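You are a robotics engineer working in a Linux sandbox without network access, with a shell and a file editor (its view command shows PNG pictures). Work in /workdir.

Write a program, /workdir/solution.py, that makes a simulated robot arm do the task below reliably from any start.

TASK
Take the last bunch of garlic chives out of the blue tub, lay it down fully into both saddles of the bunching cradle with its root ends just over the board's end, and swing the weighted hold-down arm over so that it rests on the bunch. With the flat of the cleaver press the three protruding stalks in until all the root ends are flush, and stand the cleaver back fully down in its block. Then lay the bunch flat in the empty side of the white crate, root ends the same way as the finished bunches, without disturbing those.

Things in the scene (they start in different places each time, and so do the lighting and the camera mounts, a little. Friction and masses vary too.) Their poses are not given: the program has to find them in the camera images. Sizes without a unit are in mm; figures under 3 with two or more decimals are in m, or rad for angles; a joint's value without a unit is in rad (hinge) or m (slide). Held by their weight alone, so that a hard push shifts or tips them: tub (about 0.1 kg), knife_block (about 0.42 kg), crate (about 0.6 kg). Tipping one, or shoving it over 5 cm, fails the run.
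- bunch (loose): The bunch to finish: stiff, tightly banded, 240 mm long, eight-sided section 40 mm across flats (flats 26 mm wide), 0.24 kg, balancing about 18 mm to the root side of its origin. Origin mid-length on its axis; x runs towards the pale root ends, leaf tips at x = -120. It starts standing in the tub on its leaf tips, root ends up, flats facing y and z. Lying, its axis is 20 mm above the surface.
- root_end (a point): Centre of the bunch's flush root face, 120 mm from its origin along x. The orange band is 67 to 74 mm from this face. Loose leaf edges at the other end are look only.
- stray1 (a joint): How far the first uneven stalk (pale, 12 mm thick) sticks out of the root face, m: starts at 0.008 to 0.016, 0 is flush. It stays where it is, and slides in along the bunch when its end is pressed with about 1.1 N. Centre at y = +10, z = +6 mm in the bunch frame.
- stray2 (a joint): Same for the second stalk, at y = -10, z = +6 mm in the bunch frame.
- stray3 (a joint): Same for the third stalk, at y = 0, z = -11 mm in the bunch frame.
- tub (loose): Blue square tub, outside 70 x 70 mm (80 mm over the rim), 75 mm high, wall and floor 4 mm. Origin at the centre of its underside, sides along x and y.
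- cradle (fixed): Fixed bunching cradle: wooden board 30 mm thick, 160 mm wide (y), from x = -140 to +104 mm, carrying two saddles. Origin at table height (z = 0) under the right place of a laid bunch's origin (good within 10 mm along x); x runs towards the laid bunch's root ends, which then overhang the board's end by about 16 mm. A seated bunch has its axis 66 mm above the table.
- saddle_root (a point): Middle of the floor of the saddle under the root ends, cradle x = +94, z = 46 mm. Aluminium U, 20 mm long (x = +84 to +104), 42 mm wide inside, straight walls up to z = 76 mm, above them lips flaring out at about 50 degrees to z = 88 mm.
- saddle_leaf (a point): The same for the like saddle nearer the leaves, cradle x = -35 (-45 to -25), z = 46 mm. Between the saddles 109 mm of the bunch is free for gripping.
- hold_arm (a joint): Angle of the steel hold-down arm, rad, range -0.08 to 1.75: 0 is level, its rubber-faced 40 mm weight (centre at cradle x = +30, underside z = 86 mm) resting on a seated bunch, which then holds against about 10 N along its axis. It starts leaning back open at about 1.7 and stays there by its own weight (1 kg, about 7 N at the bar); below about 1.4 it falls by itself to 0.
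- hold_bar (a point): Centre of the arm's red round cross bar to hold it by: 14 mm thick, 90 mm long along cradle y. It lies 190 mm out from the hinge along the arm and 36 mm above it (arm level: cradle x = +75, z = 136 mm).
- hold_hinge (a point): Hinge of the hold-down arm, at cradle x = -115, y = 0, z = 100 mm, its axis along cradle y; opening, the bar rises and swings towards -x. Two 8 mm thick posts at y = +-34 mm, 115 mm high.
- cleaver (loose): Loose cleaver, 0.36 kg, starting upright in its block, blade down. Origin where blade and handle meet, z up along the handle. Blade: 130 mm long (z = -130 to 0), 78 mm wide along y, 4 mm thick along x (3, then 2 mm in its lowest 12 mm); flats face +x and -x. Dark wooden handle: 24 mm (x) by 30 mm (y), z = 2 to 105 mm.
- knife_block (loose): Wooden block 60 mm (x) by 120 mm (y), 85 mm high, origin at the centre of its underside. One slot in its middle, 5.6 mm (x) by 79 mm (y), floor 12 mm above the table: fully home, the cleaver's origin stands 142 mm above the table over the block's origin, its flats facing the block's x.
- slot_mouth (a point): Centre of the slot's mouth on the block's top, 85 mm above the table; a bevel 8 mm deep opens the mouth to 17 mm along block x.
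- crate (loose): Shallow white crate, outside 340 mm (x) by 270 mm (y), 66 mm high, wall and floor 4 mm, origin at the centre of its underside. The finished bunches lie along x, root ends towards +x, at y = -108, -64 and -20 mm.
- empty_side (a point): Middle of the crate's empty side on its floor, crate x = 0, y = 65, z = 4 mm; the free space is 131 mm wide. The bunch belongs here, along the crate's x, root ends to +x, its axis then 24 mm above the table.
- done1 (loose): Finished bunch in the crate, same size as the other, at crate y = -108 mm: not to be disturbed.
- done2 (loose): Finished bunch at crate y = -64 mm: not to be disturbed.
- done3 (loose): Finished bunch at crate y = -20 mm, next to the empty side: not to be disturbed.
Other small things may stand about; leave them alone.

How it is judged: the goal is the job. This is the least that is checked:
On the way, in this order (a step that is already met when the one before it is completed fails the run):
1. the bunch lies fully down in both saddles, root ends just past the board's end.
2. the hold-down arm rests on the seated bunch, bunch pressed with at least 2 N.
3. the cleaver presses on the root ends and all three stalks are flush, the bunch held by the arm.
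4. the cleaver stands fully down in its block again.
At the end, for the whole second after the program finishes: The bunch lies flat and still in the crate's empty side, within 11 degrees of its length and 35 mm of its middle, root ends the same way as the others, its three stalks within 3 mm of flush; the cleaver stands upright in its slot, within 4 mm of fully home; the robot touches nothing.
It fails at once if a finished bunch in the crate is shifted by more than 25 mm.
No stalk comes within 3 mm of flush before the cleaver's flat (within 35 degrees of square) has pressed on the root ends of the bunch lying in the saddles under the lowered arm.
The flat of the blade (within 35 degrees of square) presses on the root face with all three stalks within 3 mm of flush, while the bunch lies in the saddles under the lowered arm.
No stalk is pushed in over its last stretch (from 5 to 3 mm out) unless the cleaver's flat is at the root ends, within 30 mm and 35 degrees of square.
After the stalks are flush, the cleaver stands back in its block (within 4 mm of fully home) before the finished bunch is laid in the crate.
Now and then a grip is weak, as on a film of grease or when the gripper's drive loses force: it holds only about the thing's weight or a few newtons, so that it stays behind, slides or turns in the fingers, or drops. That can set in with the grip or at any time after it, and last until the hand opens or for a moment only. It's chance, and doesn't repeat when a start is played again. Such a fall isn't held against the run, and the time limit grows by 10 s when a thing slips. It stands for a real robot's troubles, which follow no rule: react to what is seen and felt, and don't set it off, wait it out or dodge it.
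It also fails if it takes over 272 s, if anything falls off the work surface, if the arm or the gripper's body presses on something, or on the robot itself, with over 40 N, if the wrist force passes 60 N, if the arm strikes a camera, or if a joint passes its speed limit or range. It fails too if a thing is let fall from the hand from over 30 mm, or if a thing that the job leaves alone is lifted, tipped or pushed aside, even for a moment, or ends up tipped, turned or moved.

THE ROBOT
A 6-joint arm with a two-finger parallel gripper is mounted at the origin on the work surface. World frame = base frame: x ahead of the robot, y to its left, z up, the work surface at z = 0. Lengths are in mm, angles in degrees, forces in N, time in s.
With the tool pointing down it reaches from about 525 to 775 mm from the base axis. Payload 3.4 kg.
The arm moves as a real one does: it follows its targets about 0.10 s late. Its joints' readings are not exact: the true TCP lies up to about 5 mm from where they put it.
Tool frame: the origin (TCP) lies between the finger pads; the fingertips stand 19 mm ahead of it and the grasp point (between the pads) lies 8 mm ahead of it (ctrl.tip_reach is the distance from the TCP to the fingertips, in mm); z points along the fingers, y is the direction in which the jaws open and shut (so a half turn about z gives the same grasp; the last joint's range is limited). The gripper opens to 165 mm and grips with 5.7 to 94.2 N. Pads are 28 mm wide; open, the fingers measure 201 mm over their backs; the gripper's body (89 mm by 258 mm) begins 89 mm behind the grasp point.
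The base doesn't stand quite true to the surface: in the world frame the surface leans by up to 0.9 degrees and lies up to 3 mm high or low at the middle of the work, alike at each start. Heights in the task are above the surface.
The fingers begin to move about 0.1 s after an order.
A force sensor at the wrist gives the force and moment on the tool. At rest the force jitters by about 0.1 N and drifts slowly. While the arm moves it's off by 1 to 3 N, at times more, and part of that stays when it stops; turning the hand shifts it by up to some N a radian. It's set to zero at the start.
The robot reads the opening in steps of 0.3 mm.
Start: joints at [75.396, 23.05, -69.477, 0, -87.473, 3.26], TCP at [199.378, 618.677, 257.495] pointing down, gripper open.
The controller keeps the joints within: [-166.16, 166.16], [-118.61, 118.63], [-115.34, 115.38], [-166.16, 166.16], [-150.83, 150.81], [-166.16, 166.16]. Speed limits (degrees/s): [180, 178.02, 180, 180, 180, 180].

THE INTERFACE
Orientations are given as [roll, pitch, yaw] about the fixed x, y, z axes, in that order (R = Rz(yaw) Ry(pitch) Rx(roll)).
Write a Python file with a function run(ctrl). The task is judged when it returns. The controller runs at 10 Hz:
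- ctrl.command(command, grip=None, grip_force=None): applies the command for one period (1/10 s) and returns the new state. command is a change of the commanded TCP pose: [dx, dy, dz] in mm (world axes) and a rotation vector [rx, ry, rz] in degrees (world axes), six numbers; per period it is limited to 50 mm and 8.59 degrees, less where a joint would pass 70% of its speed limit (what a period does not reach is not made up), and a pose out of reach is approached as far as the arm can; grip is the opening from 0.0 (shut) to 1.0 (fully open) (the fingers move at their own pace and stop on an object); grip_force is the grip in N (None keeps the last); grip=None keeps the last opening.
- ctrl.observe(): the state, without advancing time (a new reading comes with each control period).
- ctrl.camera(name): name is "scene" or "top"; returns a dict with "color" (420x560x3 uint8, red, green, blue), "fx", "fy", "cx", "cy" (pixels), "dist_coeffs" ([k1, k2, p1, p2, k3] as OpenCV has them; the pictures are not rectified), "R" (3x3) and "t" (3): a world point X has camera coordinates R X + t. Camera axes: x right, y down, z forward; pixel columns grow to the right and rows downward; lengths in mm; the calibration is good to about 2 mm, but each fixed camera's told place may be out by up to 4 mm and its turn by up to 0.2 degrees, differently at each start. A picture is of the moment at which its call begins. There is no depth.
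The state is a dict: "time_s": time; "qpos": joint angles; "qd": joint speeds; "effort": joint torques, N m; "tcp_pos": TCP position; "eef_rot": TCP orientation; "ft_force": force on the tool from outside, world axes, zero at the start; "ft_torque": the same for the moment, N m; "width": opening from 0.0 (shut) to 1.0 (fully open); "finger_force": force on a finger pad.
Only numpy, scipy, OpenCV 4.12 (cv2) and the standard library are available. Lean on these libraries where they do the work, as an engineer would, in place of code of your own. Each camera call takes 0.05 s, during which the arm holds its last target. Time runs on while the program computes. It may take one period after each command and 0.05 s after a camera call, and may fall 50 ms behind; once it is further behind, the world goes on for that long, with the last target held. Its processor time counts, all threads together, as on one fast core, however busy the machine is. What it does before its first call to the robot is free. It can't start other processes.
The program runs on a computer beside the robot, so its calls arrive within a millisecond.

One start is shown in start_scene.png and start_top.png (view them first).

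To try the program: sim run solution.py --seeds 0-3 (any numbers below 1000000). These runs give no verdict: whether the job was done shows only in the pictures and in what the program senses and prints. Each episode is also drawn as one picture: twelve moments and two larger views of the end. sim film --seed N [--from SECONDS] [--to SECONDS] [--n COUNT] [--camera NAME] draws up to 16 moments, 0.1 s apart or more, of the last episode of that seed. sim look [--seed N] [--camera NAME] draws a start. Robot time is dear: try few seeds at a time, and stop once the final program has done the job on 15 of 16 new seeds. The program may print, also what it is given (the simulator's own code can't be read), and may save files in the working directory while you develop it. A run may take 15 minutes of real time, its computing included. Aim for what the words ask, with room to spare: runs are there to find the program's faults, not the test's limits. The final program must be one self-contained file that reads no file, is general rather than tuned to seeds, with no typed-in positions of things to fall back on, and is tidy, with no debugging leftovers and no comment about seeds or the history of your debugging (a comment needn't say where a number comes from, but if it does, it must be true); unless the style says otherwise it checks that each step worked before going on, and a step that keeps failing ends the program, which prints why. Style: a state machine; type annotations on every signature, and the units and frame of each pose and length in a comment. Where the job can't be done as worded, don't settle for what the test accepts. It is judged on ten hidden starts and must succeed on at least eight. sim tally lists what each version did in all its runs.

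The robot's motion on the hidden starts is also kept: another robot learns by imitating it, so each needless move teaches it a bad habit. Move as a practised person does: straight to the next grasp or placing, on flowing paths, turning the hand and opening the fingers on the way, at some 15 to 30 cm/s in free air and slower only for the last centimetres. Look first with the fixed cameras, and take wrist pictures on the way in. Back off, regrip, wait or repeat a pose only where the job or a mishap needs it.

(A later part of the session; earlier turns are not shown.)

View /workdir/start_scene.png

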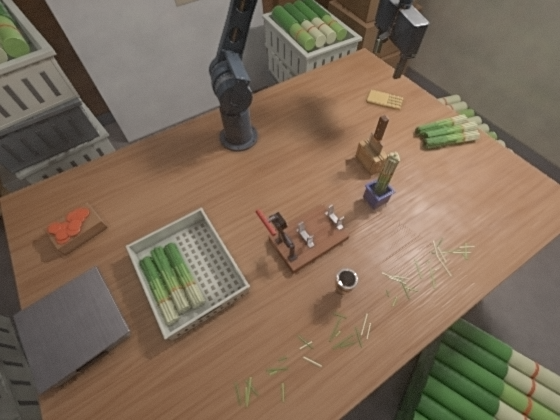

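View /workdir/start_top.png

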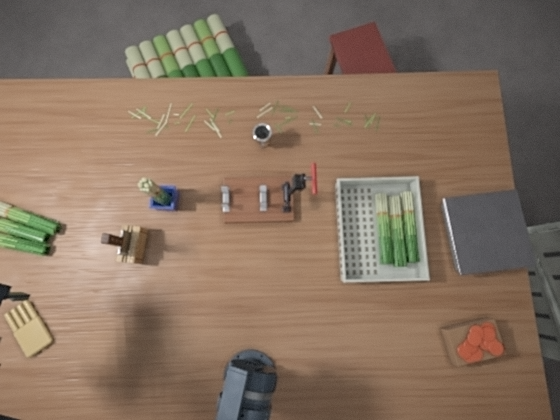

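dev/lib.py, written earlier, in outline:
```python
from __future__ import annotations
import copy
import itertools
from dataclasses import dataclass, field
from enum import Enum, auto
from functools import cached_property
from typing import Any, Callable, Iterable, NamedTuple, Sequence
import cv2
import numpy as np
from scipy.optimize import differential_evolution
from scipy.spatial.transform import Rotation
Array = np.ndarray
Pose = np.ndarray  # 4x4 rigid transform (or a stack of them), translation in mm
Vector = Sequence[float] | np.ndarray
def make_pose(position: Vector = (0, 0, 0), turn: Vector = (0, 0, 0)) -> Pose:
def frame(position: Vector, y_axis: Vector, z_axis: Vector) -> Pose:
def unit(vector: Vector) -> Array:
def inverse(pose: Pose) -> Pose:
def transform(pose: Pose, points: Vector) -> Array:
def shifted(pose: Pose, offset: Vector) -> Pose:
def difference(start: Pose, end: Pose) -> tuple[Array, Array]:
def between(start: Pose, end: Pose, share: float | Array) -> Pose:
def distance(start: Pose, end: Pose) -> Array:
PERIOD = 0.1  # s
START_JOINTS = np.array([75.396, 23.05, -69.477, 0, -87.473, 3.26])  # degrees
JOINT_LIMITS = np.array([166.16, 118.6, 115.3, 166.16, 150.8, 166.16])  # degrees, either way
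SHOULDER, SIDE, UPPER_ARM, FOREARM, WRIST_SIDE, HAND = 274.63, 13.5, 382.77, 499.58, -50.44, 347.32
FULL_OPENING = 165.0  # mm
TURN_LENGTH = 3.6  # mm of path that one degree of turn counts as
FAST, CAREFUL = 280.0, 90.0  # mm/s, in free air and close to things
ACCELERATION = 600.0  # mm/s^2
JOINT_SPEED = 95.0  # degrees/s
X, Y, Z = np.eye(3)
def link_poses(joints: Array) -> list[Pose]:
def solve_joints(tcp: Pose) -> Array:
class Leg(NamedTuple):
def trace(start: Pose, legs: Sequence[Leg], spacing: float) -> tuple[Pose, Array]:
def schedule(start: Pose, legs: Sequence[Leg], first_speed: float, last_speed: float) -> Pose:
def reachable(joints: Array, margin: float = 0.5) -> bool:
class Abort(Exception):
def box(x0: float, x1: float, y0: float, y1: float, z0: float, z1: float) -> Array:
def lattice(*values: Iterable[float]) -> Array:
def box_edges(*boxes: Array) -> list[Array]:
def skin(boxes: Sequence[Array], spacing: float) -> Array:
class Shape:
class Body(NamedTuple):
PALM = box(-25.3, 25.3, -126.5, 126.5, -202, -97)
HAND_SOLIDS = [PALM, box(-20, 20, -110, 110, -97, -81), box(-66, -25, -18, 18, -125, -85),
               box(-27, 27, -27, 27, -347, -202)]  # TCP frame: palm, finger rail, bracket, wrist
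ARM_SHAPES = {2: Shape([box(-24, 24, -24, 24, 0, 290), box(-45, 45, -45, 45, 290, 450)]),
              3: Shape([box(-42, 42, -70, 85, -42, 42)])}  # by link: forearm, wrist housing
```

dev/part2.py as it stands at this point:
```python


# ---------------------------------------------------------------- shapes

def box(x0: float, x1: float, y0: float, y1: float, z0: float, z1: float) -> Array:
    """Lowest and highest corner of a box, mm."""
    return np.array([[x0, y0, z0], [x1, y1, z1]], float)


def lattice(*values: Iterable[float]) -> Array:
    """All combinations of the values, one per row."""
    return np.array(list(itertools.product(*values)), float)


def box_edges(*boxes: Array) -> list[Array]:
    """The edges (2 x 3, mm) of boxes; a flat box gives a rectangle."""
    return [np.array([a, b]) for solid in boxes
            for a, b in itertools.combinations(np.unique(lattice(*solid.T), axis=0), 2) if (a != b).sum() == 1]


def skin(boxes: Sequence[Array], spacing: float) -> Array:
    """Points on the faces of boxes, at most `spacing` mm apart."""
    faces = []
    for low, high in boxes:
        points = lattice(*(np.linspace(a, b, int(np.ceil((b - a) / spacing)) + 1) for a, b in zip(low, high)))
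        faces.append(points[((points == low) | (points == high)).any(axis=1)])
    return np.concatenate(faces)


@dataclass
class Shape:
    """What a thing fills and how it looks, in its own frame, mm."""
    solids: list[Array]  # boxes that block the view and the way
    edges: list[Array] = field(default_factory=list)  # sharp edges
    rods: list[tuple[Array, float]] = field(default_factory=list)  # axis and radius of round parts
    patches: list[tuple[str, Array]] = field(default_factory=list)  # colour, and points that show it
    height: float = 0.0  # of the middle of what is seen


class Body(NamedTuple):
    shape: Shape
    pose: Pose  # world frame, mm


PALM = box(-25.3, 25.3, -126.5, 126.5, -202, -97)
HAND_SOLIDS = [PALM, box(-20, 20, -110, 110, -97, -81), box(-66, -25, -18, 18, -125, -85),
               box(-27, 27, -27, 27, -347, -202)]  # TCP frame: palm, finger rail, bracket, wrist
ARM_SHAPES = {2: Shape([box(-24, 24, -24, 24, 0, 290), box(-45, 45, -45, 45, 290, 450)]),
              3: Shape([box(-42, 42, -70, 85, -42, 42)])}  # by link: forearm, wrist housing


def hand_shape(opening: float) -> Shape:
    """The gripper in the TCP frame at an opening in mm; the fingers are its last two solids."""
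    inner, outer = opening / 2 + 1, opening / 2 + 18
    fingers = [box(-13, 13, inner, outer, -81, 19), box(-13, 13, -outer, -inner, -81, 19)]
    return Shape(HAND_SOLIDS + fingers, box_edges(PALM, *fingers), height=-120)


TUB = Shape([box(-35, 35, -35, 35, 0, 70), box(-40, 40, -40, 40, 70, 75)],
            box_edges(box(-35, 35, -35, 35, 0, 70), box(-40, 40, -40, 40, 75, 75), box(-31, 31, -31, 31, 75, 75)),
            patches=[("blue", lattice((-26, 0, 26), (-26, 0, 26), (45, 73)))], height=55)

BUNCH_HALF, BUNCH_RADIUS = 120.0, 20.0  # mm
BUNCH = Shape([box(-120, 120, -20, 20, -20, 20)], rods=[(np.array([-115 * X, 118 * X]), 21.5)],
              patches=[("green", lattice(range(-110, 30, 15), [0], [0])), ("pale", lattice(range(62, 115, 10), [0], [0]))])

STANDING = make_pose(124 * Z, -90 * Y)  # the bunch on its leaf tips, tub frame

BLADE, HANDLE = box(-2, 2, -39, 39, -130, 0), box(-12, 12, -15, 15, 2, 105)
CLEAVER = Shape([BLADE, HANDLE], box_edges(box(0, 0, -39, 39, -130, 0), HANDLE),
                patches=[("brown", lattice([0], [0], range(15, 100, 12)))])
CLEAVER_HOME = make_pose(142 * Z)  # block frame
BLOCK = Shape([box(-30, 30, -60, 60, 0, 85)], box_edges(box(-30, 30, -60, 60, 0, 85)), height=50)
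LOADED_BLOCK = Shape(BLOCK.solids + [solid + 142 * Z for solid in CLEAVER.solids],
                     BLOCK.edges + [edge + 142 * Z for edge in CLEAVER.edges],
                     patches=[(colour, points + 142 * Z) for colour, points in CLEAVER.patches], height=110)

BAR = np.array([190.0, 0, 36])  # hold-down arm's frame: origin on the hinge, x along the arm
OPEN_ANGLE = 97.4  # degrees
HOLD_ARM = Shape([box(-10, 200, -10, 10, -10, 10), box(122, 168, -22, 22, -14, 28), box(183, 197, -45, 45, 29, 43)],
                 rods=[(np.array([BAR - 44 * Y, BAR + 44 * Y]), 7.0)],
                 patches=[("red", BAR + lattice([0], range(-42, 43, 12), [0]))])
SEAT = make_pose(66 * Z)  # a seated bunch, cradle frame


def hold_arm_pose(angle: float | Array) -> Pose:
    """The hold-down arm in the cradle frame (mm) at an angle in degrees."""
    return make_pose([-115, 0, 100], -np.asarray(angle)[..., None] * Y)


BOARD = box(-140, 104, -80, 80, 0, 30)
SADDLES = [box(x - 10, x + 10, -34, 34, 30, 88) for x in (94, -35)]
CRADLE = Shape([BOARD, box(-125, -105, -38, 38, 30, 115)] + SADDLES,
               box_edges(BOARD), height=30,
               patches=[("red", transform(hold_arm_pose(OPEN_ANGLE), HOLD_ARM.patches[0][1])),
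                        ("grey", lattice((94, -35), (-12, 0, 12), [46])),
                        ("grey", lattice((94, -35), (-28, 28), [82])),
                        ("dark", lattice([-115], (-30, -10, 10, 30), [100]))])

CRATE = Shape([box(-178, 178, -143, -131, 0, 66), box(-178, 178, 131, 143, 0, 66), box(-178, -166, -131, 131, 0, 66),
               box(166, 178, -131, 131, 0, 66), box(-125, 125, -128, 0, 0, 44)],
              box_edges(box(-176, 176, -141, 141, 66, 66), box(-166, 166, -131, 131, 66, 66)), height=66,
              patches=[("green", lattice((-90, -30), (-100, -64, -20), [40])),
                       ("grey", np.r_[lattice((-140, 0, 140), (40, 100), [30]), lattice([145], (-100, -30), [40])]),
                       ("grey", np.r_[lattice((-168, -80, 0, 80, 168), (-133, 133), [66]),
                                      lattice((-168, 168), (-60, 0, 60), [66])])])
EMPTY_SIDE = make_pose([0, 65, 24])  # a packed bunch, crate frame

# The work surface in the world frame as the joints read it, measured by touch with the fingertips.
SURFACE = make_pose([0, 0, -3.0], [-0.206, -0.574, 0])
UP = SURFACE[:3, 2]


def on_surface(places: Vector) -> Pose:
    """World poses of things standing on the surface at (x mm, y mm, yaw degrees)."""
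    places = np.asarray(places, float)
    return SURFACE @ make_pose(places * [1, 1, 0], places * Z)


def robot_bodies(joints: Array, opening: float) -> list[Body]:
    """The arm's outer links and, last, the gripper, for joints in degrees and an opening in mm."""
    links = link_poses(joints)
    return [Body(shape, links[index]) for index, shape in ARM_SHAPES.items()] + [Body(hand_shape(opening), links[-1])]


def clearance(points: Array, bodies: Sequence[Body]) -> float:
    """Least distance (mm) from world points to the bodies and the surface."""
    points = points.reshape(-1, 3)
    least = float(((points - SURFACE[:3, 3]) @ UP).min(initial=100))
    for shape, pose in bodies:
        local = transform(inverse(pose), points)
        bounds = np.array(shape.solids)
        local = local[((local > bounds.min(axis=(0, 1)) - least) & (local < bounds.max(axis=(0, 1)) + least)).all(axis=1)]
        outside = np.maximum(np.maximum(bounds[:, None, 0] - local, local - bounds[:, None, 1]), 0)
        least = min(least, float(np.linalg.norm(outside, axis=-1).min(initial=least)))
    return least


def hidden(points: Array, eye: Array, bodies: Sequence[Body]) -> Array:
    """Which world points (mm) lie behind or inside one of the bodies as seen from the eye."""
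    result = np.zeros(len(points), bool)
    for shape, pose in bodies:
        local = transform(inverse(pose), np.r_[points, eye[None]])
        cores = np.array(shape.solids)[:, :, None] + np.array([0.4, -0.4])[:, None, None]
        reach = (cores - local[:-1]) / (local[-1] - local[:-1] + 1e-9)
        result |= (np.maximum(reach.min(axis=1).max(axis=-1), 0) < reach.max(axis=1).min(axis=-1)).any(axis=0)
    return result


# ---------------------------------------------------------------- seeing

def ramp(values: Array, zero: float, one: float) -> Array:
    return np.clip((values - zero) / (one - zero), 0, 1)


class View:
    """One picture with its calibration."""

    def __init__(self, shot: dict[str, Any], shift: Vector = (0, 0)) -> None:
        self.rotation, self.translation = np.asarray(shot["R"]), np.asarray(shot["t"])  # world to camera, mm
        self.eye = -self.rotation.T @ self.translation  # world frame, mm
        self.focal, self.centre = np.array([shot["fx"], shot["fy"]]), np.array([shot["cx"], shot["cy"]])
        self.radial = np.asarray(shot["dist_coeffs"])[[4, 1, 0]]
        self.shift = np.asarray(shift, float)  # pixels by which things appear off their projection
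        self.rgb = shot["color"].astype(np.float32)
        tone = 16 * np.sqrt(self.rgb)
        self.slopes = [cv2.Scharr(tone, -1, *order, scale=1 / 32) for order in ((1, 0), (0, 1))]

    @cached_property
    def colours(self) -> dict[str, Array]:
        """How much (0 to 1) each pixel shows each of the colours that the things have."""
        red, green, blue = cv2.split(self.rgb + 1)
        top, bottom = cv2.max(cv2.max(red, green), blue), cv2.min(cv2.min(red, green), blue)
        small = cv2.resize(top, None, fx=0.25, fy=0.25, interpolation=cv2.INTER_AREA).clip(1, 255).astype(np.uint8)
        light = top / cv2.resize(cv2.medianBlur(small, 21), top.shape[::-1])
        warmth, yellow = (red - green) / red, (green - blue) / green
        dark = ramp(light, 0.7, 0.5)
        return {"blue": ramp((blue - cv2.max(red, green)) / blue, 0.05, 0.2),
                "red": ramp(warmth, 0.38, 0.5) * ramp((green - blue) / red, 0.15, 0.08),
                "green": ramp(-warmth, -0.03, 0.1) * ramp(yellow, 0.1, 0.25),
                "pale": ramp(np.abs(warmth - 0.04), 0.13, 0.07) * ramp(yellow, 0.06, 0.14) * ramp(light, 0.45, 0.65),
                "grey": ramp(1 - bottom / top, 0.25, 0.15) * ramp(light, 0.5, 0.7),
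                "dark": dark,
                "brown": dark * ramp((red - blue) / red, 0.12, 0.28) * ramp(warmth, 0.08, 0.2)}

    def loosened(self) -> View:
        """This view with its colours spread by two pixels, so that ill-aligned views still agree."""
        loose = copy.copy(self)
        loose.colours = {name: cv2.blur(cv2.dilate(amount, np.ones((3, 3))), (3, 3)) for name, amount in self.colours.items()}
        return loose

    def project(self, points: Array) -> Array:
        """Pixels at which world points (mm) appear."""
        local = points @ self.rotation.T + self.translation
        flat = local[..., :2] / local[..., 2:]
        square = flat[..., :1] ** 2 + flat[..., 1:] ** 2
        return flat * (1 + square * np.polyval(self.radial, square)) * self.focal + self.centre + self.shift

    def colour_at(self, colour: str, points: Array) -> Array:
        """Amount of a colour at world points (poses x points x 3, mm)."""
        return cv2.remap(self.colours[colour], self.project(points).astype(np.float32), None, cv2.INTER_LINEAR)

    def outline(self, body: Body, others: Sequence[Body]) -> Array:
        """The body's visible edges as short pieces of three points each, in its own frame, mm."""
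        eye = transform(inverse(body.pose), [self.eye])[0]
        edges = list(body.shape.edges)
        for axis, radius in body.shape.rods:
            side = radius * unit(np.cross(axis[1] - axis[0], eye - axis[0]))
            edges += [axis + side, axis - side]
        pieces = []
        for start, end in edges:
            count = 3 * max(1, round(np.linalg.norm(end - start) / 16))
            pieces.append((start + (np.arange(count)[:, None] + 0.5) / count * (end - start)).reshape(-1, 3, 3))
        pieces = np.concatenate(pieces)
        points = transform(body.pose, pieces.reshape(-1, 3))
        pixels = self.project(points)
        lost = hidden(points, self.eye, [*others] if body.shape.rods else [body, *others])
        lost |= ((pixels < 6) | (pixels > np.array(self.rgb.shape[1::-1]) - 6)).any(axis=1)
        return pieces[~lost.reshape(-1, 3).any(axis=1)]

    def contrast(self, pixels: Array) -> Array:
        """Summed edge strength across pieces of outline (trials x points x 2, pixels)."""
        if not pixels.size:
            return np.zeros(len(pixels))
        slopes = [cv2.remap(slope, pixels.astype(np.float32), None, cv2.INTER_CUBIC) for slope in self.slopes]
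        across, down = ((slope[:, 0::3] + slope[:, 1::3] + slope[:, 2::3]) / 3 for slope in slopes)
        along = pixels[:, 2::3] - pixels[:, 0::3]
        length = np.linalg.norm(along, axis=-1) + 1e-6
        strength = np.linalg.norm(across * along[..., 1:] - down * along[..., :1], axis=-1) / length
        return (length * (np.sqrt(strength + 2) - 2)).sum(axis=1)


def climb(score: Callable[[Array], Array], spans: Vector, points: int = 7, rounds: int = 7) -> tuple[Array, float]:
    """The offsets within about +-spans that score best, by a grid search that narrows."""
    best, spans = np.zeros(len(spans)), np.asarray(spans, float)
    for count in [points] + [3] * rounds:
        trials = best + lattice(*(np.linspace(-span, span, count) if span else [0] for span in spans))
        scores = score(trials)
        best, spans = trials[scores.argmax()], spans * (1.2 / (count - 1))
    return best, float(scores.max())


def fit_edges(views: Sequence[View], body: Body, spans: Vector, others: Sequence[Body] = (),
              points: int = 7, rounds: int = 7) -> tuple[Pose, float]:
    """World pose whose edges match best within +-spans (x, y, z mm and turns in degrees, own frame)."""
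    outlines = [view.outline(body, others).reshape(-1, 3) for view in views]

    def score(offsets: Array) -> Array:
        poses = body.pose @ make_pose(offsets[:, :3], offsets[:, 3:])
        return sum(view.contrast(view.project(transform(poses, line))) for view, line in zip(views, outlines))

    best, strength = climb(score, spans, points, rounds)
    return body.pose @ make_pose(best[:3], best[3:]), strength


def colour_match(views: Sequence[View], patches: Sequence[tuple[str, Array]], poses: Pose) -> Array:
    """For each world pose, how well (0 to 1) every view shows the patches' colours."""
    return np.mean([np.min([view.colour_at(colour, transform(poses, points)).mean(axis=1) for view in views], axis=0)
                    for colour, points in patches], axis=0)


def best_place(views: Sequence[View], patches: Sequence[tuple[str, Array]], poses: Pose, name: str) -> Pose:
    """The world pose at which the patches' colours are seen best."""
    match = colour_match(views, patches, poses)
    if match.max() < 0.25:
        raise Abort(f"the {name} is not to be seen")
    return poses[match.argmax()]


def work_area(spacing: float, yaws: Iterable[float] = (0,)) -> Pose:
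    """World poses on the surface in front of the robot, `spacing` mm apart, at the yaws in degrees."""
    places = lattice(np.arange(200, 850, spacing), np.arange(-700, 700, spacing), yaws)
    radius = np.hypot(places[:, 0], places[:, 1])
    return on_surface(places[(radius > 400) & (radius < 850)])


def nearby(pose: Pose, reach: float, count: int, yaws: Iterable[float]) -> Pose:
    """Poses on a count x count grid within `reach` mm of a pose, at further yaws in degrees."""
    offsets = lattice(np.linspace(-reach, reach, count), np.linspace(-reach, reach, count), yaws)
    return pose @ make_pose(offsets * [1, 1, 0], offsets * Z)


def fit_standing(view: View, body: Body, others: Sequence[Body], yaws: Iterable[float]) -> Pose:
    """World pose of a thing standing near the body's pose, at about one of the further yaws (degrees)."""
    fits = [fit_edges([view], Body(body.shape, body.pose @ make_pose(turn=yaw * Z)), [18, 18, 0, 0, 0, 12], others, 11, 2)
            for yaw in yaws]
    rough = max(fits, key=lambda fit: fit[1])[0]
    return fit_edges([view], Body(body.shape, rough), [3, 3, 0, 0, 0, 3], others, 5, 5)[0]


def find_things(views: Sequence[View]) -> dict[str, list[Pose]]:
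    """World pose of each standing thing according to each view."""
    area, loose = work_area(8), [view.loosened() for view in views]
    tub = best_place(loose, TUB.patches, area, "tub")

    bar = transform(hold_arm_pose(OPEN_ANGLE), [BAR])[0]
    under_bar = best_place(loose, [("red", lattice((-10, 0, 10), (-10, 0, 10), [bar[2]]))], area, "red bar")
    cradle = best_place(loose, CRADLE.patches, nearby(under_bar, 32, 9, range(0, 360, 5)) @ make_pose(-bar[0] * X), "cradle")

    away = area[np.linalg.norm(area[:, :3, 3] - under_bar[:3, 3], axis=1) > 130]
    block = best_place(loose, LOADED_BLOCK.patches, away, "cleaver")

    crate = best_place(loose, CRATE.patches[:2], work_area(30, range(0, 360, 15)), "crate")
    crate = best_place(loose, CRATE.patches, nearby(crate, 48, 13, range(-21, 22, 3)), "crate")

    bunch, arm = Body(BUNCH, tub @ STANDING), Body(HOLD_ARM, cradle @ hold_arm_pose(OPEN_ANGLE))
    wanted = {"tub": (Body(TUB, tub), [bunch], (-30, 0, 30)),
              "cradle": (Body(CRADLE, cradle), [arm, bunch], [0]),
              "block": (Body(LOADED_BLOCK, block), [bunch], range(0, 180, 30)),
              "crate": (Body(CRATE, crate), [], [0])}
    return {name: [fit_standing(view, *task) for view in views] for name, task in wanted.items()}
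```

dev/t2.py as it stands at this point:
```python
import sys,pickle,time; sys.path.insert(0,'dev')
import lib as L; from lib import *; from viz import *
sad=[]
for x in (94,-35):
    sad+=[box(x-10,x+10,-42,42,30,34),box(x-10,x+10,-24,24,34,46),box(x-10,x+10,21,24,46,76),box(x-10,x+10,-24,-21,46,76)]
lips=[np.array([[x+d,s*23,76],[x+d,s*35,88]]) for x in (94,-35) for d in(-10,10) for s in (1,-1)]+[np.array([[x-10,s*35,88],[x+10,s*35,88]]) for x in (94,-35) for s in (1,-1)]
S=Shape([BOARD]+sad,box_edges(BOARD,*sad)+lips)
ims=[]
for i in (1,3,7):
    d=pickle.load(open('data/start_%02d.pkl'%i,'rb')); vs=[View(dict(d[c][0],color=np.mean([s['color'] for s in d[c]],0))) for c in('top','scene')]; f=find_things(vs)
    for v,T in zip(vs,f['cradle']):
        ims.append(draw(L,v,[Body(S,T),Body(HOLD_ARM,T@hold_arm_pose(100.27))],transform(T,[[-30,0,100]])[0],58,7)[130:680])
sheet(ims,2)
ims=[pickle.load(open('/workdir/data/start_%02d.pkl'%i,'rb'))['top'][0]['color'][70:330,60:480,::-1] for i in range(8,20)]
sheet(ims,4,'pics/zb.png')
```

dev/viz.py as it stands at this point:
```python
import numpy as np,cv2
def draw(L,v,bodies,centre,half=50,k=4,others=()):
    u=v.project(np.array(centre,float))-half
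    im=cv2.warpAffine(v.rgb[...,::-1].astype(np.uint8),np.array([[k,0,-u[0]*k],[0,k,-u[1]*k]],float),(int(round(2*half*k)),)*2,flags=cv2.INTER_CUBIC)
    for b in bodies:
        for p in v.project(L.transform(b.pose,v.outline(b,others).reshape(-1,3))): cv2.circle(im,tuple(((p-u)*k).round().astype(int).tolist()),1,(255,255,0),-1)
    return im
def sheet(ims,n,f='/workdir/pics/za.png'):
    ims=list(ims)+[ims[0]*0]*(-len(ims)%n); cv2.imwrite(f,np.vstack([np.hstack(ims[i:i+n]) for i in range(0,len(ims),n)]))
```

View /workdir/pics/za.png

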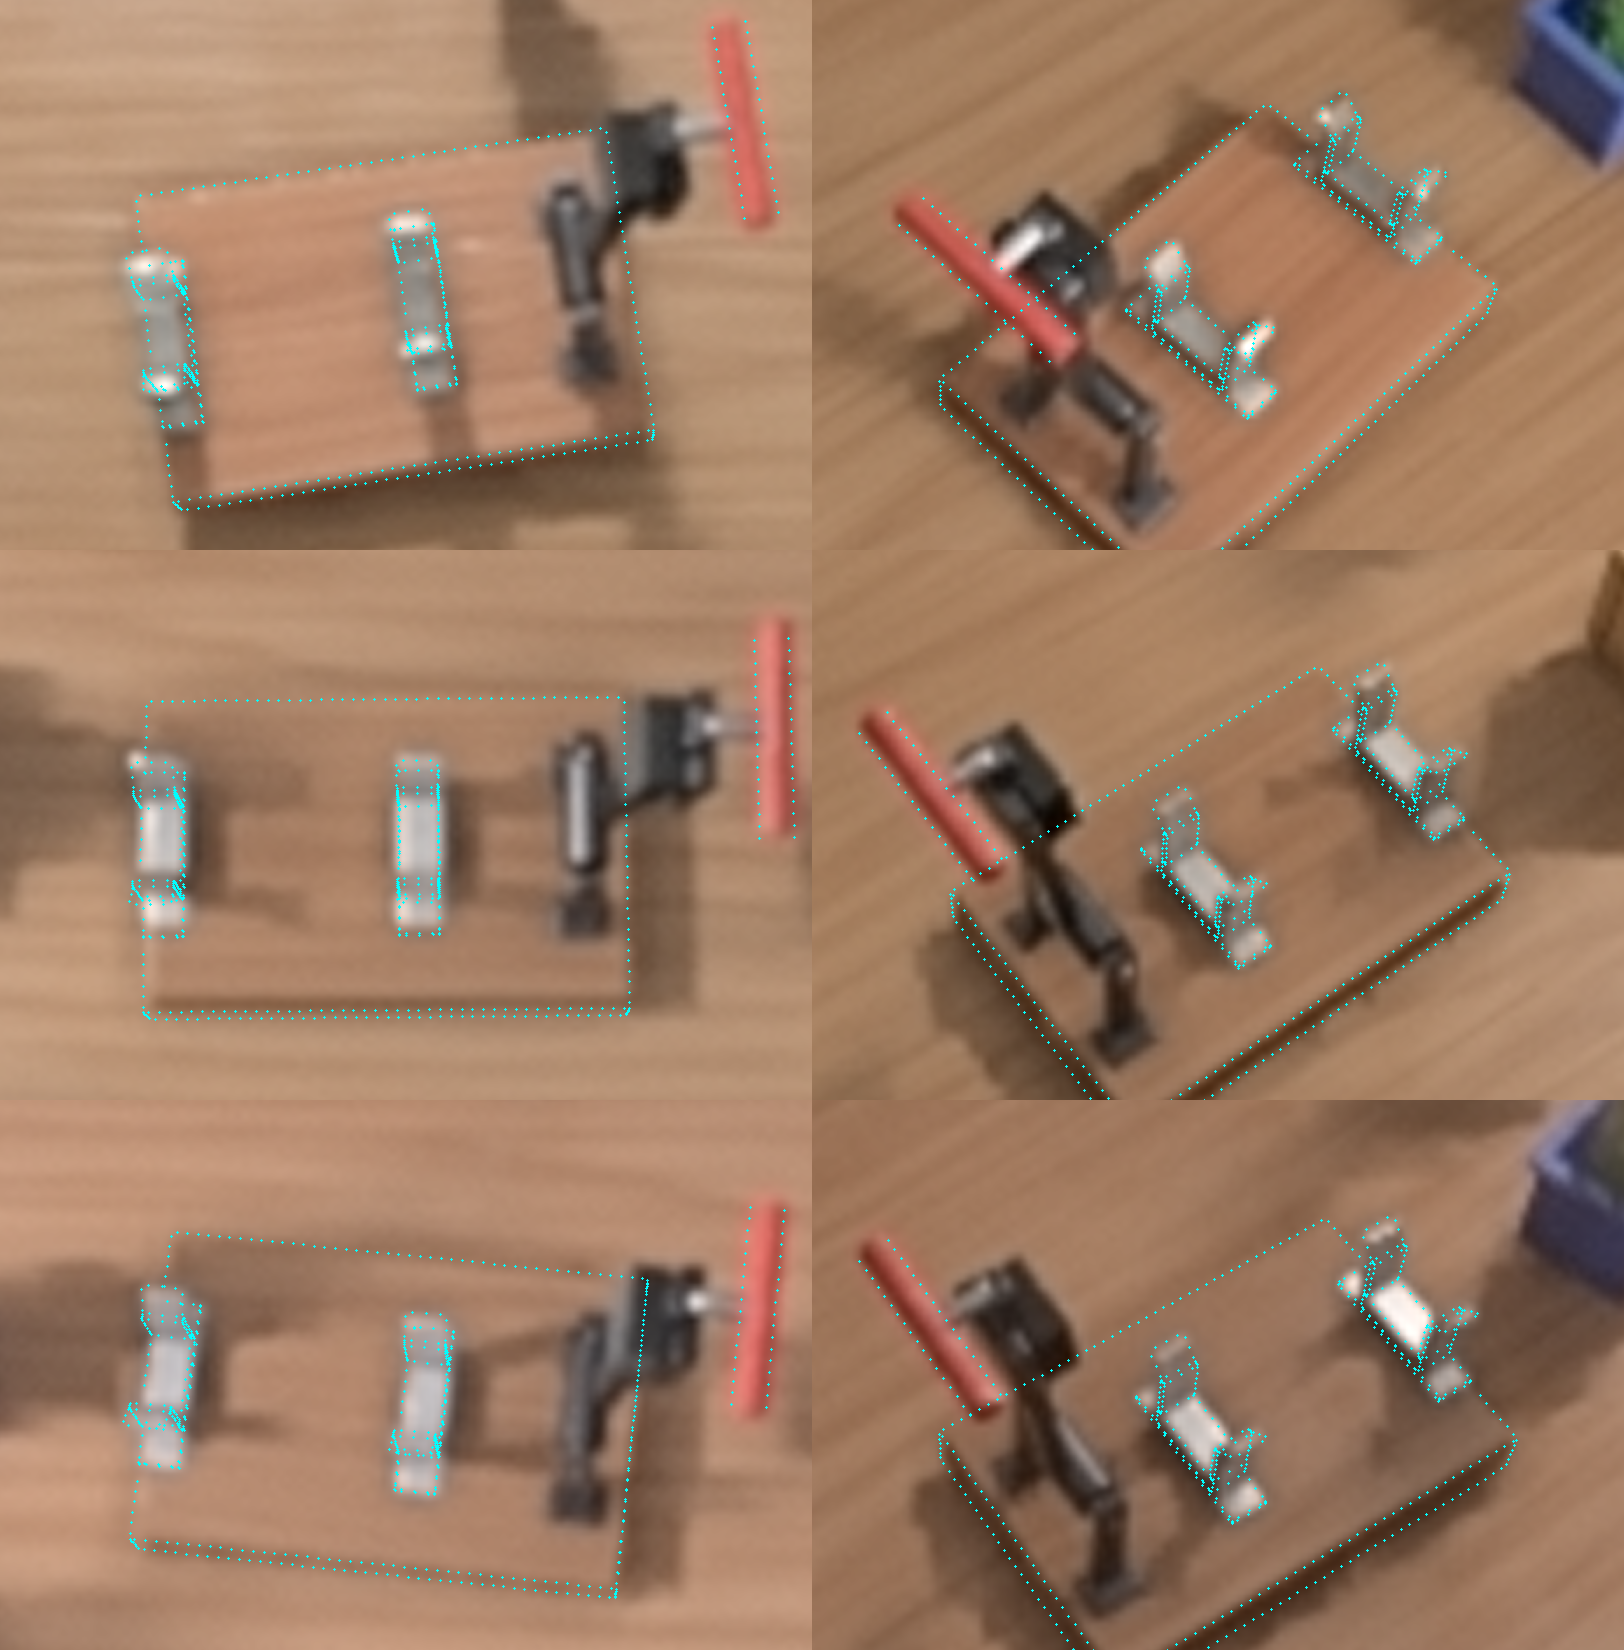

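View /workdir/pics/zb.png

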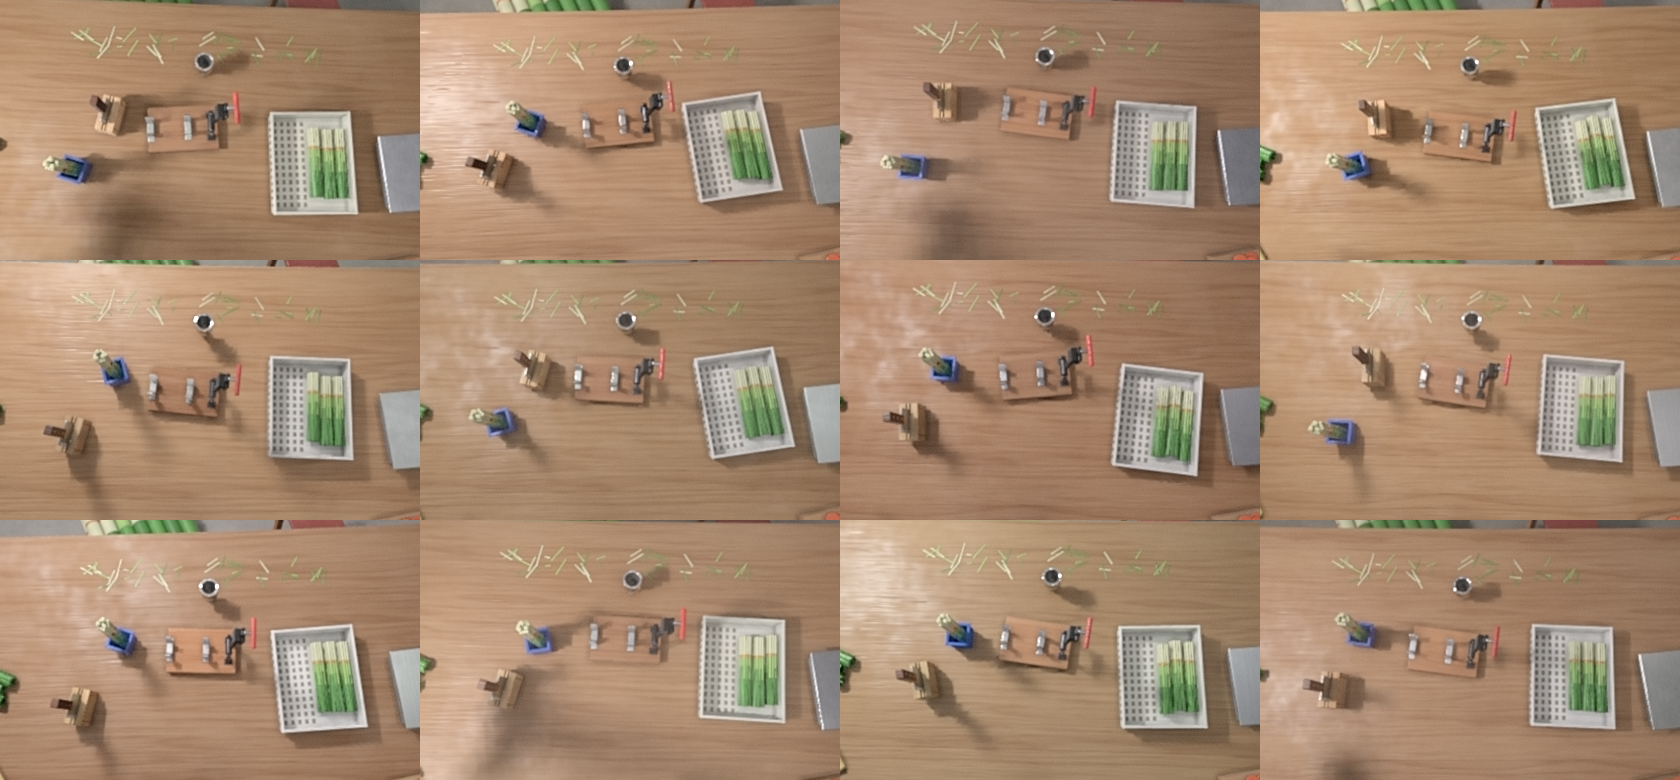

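```bash
cd /workdir; python3 - <<'E'
s=open('dev/part2.py').read()
s=s.replace('''@dataclass
class Shape:''','''class Rod(NamedTuple):
    """A round part, told from its background by its colour; mm, in the frame of its thing."""
    start: Array
    end: Array
    radius: float
    tint: Vector  # weights of red, green and blue that are larger on the rod than beside it
    rings: Sequence[tuple[float, int]] = ()  # where along it the tint steps up (+1) or down (-1)


@dataclass
class Shape:''')
s=s.replace("rods: list[tuple[Array, float]] = field(default_factory=list)  # axis and radius of round parts","rods: list[Rod] = field(default_factory=list)")
s=s.replace("rods=[(np.array([-115 * X, 118 * X]), 21.5)]","rods=[Rod(-120 * X, 121 * X, 20, (-0.9, 1.3, -0.3), [(165, -1), (174, 1)])]")
s=s.replace("rods=[(np.array([BAR - 44 * Y, BAR + 44 * Y]), 7.0)]","rods=[Rod(BAR - 45 * Y, BAR + 45 * Y, 7, (1, -1.15, 0))]")
s=s.replace("OPEN_ANGLE = 97.4  # degrees","OPEN_ANGLE = 100.2  # degrees; the open arm leans on its stop")
a=s.index('SADDLES = ');b=s.index('               patches=[("red", transform(hold')
s=s[:a]+'''OPEN_BAR = transform(hold_arm_pose(OPEN_ANGLE), [BAR])[0]  # cradle frame, mm
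SADDLE_PARTS = [box(x - 10, x + 10, *section) for x in (94, -35)
                for section in ((-42, 42, 30, 34), (-24, 24, 34, 46), (21, 24, 46, 78), (-24, -21, 46, 78))]
LIPS = [box(x - 10, x + 10, *section) for x in (94, -35) for section in ((25, 34, 82, 86), (-34, -25, 82, 86))]
CRADLE = Shape([BOARD, box(-125, -105, -38, 38, 30, 115)] + SADDLE_PARTS + LIPS,
               box_edges(box(-139, 103, -79, 79, 29, 29), *SADDLE_PARTS, *LIPS),
               [HOLD_ARM.rods[0]._replace(start=OPEN_BAR - 45 * Y, end=OPEN_BAR + 45 * Y)], height=70,
'''+s[b:]
s=s.replace('''("red", transform(hold_arm_pose(OPEN_ANGLE), HOLD_ARM.patches[0][1]))''','''("red", OPEN_BAR + lattice([0], range(-42, 43, 12), [0]))''')
s=s.replace('''        tone = 16 * np.sqrt(self.rgb)
        self.slopes = [cv2.Scharr(tone, -1, *order, scale=1 / 32) for order in ((1, 0), (0, 1))]
''','''        tone = 16 * np.sqrt(self.rgb)
        self.slopes = [cv2.Scharr(tone, -1, *order, scale=1 / 32) for order in ((1, 0), (0, 1))]
        self.soft_slopes = [cv2.GaussianBlur(slope, (0, 0), 1.0) for slope in self.slopes]
''')
a=s.index('    def outline(');b=s.index('def colour_match')
s=s[:a]+'''    def outline(self, body: Body, others: Sequence[Body]) -> Outline:
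        """The parts of the body's outline that neither it nor the others hide."""
        eye = transform(inverse(body.pose), [self.eye])[0]
        pieces, tints = edge_pieces(body.shape.edges), []
        if len(pieces):
            unseen = hidden(transform(body.pose, pieces.reshape(-1, 3)), self.eye, [body])
            pieces = pieces[~unseen.reshape(-1, 3).any(axis=1)]
        tints = np.zeros((len(pieces), 3))
        for rod in body.shape.rods:
            for line, inward in rod_outline(rod, eye):
                ends = self.project(transform(body.pose, [line[0, 0], line[0, 2], line[0, 0] + inward]))
                side = np.sign(np.linalg.det(ends[1:] - ends[0]))
                pieces, tints = np.r_[pieces, line], np.r_[tints, np.tile(side * np.array(rod.tint), (len(line), 1))]
        points = transform(body.pose, pieces.reshape(-1, 3))
        pixels = self.project(points)
        unseen = hidden(points, self.eye, others) | (np.abs(pixels - self.centre) > self.centre - 10).any(axis=1)
        seen = ~unseen.reshape(-1, 3).any(axis=1)
        return Outline(pieces[seen].reshape(-1, 3), tints[seen])

    def contrast(self, pixels: Array, tints: Array, soft: bool = False) -> Array:
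        """Mean edge strength across an outline laid on the picture (trials x points x 2, pixels)."""
        if not pixels.size:
            return np.zeros(len(pixels))
        slopes = [cv2.remap(slope, pixels.astype(np.float32), None, cv2.INTER_LINEAR if soft else cv2.INTER_CUBIC)
                  for slope in (self.soft_slopes if soft else self.slopes)]
        right, down = ((slope[:, 0::3] + slope[:, 1::3] + slope[:, 2::3]) / 3 for slope in slopes)
        along = pixels[:, 2::3] - pixels[:, 0::3]
        length = np.linalg.norm(along, axis=-1) + 1e-6
        step = (down * along[..., :1] - right * along[..., 1:]) / length[..., None]
        tinted = (step * tints).sum(axis=-1)
        strength = np.where(tints.any(axis=1), 1.5 * tinted / np.sqrt(np.abs(tinted) + 2),
                            np.sqrt(np.linalg.norm(step, axis=-1) + 2) - 2)
        return (length * strength).sum(axis=1) / (length.sum(axis=1) + 20)


def climb(score: Callable[[Array, bool], Array], spans: Vector, points: int = 7, rounds: int = 6) -> tuple[Array, float]:
    """The offsets within about +-spans that score best, by a grid search that narrows and sharpens."""
    best, spans = np.zeros(len(spans)), np.asarray(spans, float)
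    for index, count in enumerate([points] + [3] * rounds):
        trials = best + lattice(*(np.linspace(-span, span, count) if span else [0] for span in spans))
        scores = score(trials, index == 0)
        best, spans = trials[scores.argmax()], spans * (1.25 / (count - 1))
    return best, float(scores.max())


def fit_edges(views: Sequence[View], body: Body, spans: Vector, others: Sequence[Body] = (),
              points: int = 7, rounds: int = 6) -> tuple[Pose, float]:
    """World pose whose edges match best within +-spans (x, y, z mm and turns in degrees, own frame)."""
    outlines = [view.outline(body, others) for view in views]

    def score(offsets: Array, soft: bool) -> Array:
        poses = body.pose @ make_pose(offsets[:, :3], offsets[:, 3:])
        return np.mean([view.contrast(view.project(transform(poses, line.points)), line.tints, soft)
                        for view, line in zip(views, outlines)], axis=0)

    best, strength = climb(score, spans, points, rounds)
    return body.pose @ make_pose(best[:3], best[3:]), strength


'''+s[b:]
s=s.replace('''class View:''','''class Outline(NamedTuple):
    points: Array  # three for each short piece, in the thing's frame, mm
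    tints: Array  # for each piece, the colour step expected across it; zero for any step


def edge_pieces(edges: Sequence[Array]) -> Array:
    """Edges cut into pieces about 16 mm long, of three points each."""
    pieces = [np.zeros((0, 3, 3))]
    for start, end in edges:
        length = np.linalg.norm(end - start)
        count = 3 * round(length / 16 + 0.1)
        pieces.append((start + (np.arange(count)[:, None] + 0.5) / max(count, 1) * (end - start)).reshape(-1, 3, 3))
    return np.concatenate(pieces)


def rod_outline(rod: Rod, eye: Array) -> list[tuple[Array, Array]]:
    """Pieces of a rod's sides, ends and rings seen from an eye (mm), each with the way to more tint."""
    axis = unit(rod.end - rod.start)
    side = rod.radius * unit(np.cross(axis, eye - rod.start))
    near = np.cross(side, axis)
    lines = [(edge_pieces([np.array([rod.start, rod.end]) + sign * side]), -sign * side) for sign in (1, -1)]
    angles = np.radians(np.linspace(-50, 50, 9)).reshape(3, 3, 1)
    for centre, inward in ((rod.start, axis), (rod.end, -axis)):
        lines.append((centre + np.sin(angles) * side + np.cos(angles) * near * np.sign(inward @ (eye - centre)), inward))
    return lines + [(rod.start + place * axis + np.sin(angles) * side + np.cos(angles) * near, sign * axis)
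                    for place, sign in rod.rings]


class View:''')
s=s.replace("pieces, tints = edge_pieces(body.shape.edges), []","pieces = edge_pieces(body.shape.edges)")
a=s.index('def fit_standing'); b=s.index('def find_things')
s=s[:a]+'''def fit_standing(views: Sequence[View], body: Body, others: Sequence[Body], yaws: Iterable[float]) -> list[Pose]:
    """Each view's world pose of a thing standing near the body's pose, at about one of the further yaws."""
    fits = [[fit_edges([view], Body(body.shape, body.pose @ make_pose(turn=yaw * Z)), [16, 16, 0, 0, 0, 8], others, 7, 2)
             for view in views] for yaw in yaws]
    rough = max(fits, key=lambda pair: sum(strength for _, strength in pair))
    return [fit_edges([view], Body(body.shape, pose), [4, 4, 0, 0, 0, 4], others, 5)[0] for view, (pose, _) in zip(views, rough)]


'''+s[b:]
s=s.replace("    bar = transform(hold_arm_pose(OPEN_ANGLE), [BAR])[0]\n","").replace("[bar[2]]","[OPEN_BAR[2]]").replace("-bar[0] * X","-OPEN_BAR[0] * X")
s=s.replace("(-30, 0, 30)),","range(-36, 37, 18)),").replace("range(0, 180, 30)","range(0, 180, 20)").replace("[arm, bunch], [0]","[arm, bunch], [0]")
s=s.replace("{name: [fit_standing(view, *task) for view in views] for","{name: fit_standing(views, *task) for")
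s=s.replace("Body(HOLD_ARM, cradle @ hold_arm_pose(OPEN_ANGLE))","Body(Shape(HOLD_ARM.solids[:2]), cradle @ hold_arm_pose(OPEN_ANGLE))")
open('dev/part2.py','w').write(s)
E
cat dev/core.py dev/part2.py > dev/lib.py; sed -i 's/v.outline(b,others).reshape(-1,3)/v.outline(b,others).points/' dev/viz.py
cat > dev/t1.py <<'E'
import sys,pickle,time; sys.path.insert(0,'dev')
import lib as L; from lib import *; from viz import *
np.set_printoptions(precision=1,suppress=True,linewidth=200,formatter={'float':'{:6.1f}'.format})
def xyy(T): return np.array([T[0,3],T[1,3],np.degrees(np.arctan2(T[1,0],T[0,0]))])
ims=[]
for i in range(20):
    d=pickle.load(open('data/start_%02d.pkl'%i,'rb')); t=time.time(); vs=[View(d[c][0]) for c in('top','scene')]; f=find_things(vs)
    print('%2d'%i,round(time.time()-t,1),*[str(xyy(a).round().astype(int))+str(xyy(b)-xyy(a)) for n,(a,b) in f.items()],end=' ')
    for v,T in zip(vs,f['tub']):
        m=between(*f['tub'],.5); v.shift=v.project(transform(T,[55*Z])[0])-v.project(transform(m,[55*Z])[0])
    oc=[Body(Shape([box(-40,40,-40,-31,0,75),box(-40,40,31,40,0,75),box(-40,-31,-40,40,0,75),box(31,40,-40,40,0,75)]),m)]
    B,s=fit_edges(vs,Body(BUNCH,m@STANDING),[0,10,10,0,0,0],oc,points=7); r=inverse(m)@B
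    B2,s2=fit_edges(vs,Body(BUNCH,B),[8,4,4,0,3,3],oc,points=3); r2=inverse(m)@B2
    print(r[:2,3],round(s,1),r2[2:3,3],np.degrees(r2[:2,0]))
    if i<8:
      for v in vs: ims.append(draw(L,v,[Body(BUNCH,B)],B[:3,3]+20*Z,33.33,6,oc))
sheet(ims,4)
E
python3 dev/t1.py
```

View /workdir/pics/za.png

```text
 0 0.6 [460 378   2][  -8.8    0.9    2.0] [602 -13  82][  -8.1    1.6   -0.3] [641 292 103][  -6.3   -0.0    0.9] [ 486 -402    3][  -7.5   -2.3    0.0] [   6.4    0.3] 1.1 [ 133.3] [  -1.1    1.1]
 1 0.5 [589 295   2][   3.4   -7.9   -1.4] [588  35  98][   7.7   -9.7    0.3] [422 396  82][   5.5   -8.8    1.4] [ 500 -419   -6][   5.1   -7.3   -0.2] [   1.5    0.6] 1.5 [ 124.7] [   0.0    1.8]
 2 0.5 [628 279  -9][  -5.1    2.1    0.6] [578 -11  83][  -2.8    2.8    0.1] [449 353  86][  -5.3    2.0    1.6] [ 521 -429   -7][  -4.1    2.8    0.1] [   0.1    6.3] 1.3 [ 122.0] [   0.0   -0.5]
 3 0.5 [427 366   9][  -0.4   -0.0    2.0] [566 -17  91][   0.5    2.4    0.0] [596 268  88][   0.9   -0.6    0.4] [ 496 -432   -8][   0.9    2.0   -0.0] [  -4.6    7.4] 1.1 [ 127.6] [   1.0    0.2]
 4 0.5 [422 386  14][  -4.0    5.8    0.5] [613   0  83][  -0.8    4.2    0.1] [615 293  89][   0.5    1.6    2.0] [ 485 -428   -3][   2.1   -0.3    0.3] [  10.2   -1.0] 1.0 [ 125.2] [   1.6    3.7]
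 5 0.6 [424 364 -21][  -5.9   -0.8    4.4] [592  20  86][  17.9   -1.3    0.1] [640 282  87][   0.2   -2.0   -0.5] [ 510 -441    6][   2.9   -2.6    0.3] [   4.6    6.2] 1.4 [ 116.0] [  -0.6   -0.3]
 6 0.6 [592 251   7][   4.8    2.2    0.0] [588 -10  88][   4.6    3.3   -0.0] [436 378  74][   4.9    0.5   -1.5] [ 492 -450   -6][   3.1    2.0    0.0] [  -0.1    2.6] 1.3 [ 134.4] [  -0.2    1.1]
 7 0.5 [611 262  11][   2.1    2.9    0.1] [594  23  85][   2.4    3.1   -0.2] [450 338  82][   2.3    2.3   -0.6] [ 490 -431    2][  -0.9    1.3   -0.3] [   4.3    4.2] 0.9 [ 113.2] [   3.6    1.0]
 8 0.5 [427 364 -16][   3.9   -3.2   -2.6] [579  28  95][   6.3    0.3    0.1] [615 261  80][   5.2   -1.9   -0.2] [ 470 -435    2][   6.3   -0.3    0.2] [   0.6    4.9] 1.0 [ 126.4] [  -2.7    2.8]
Traceback (most recent call last):
  File "/workdir/dev/t1.py", line 7, in <module>
    d=pickle.load(open('data/start_%02d.pkl'%i,'rb')); t=time.time(); vs=[View(d[c][0]) for c in('top','scene')]; f=find_things(vs)
                                                                                                                    ~~~~~~~~~~~^^^^
  File "/workdir/dev/lib.py", line 526, in find_things
    under_bar = best_place(loose, [("red", lattice((-10, 0, 10), (-10, 0, 10), [OPEN_BAR[2]]))], area, "red bar")
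  File "/workdir/dev/lib.py", line 496, in best_place
    raise Abort(f"the {name} is not to be seen")
lib.Abort: the red bar is not to be seen
```

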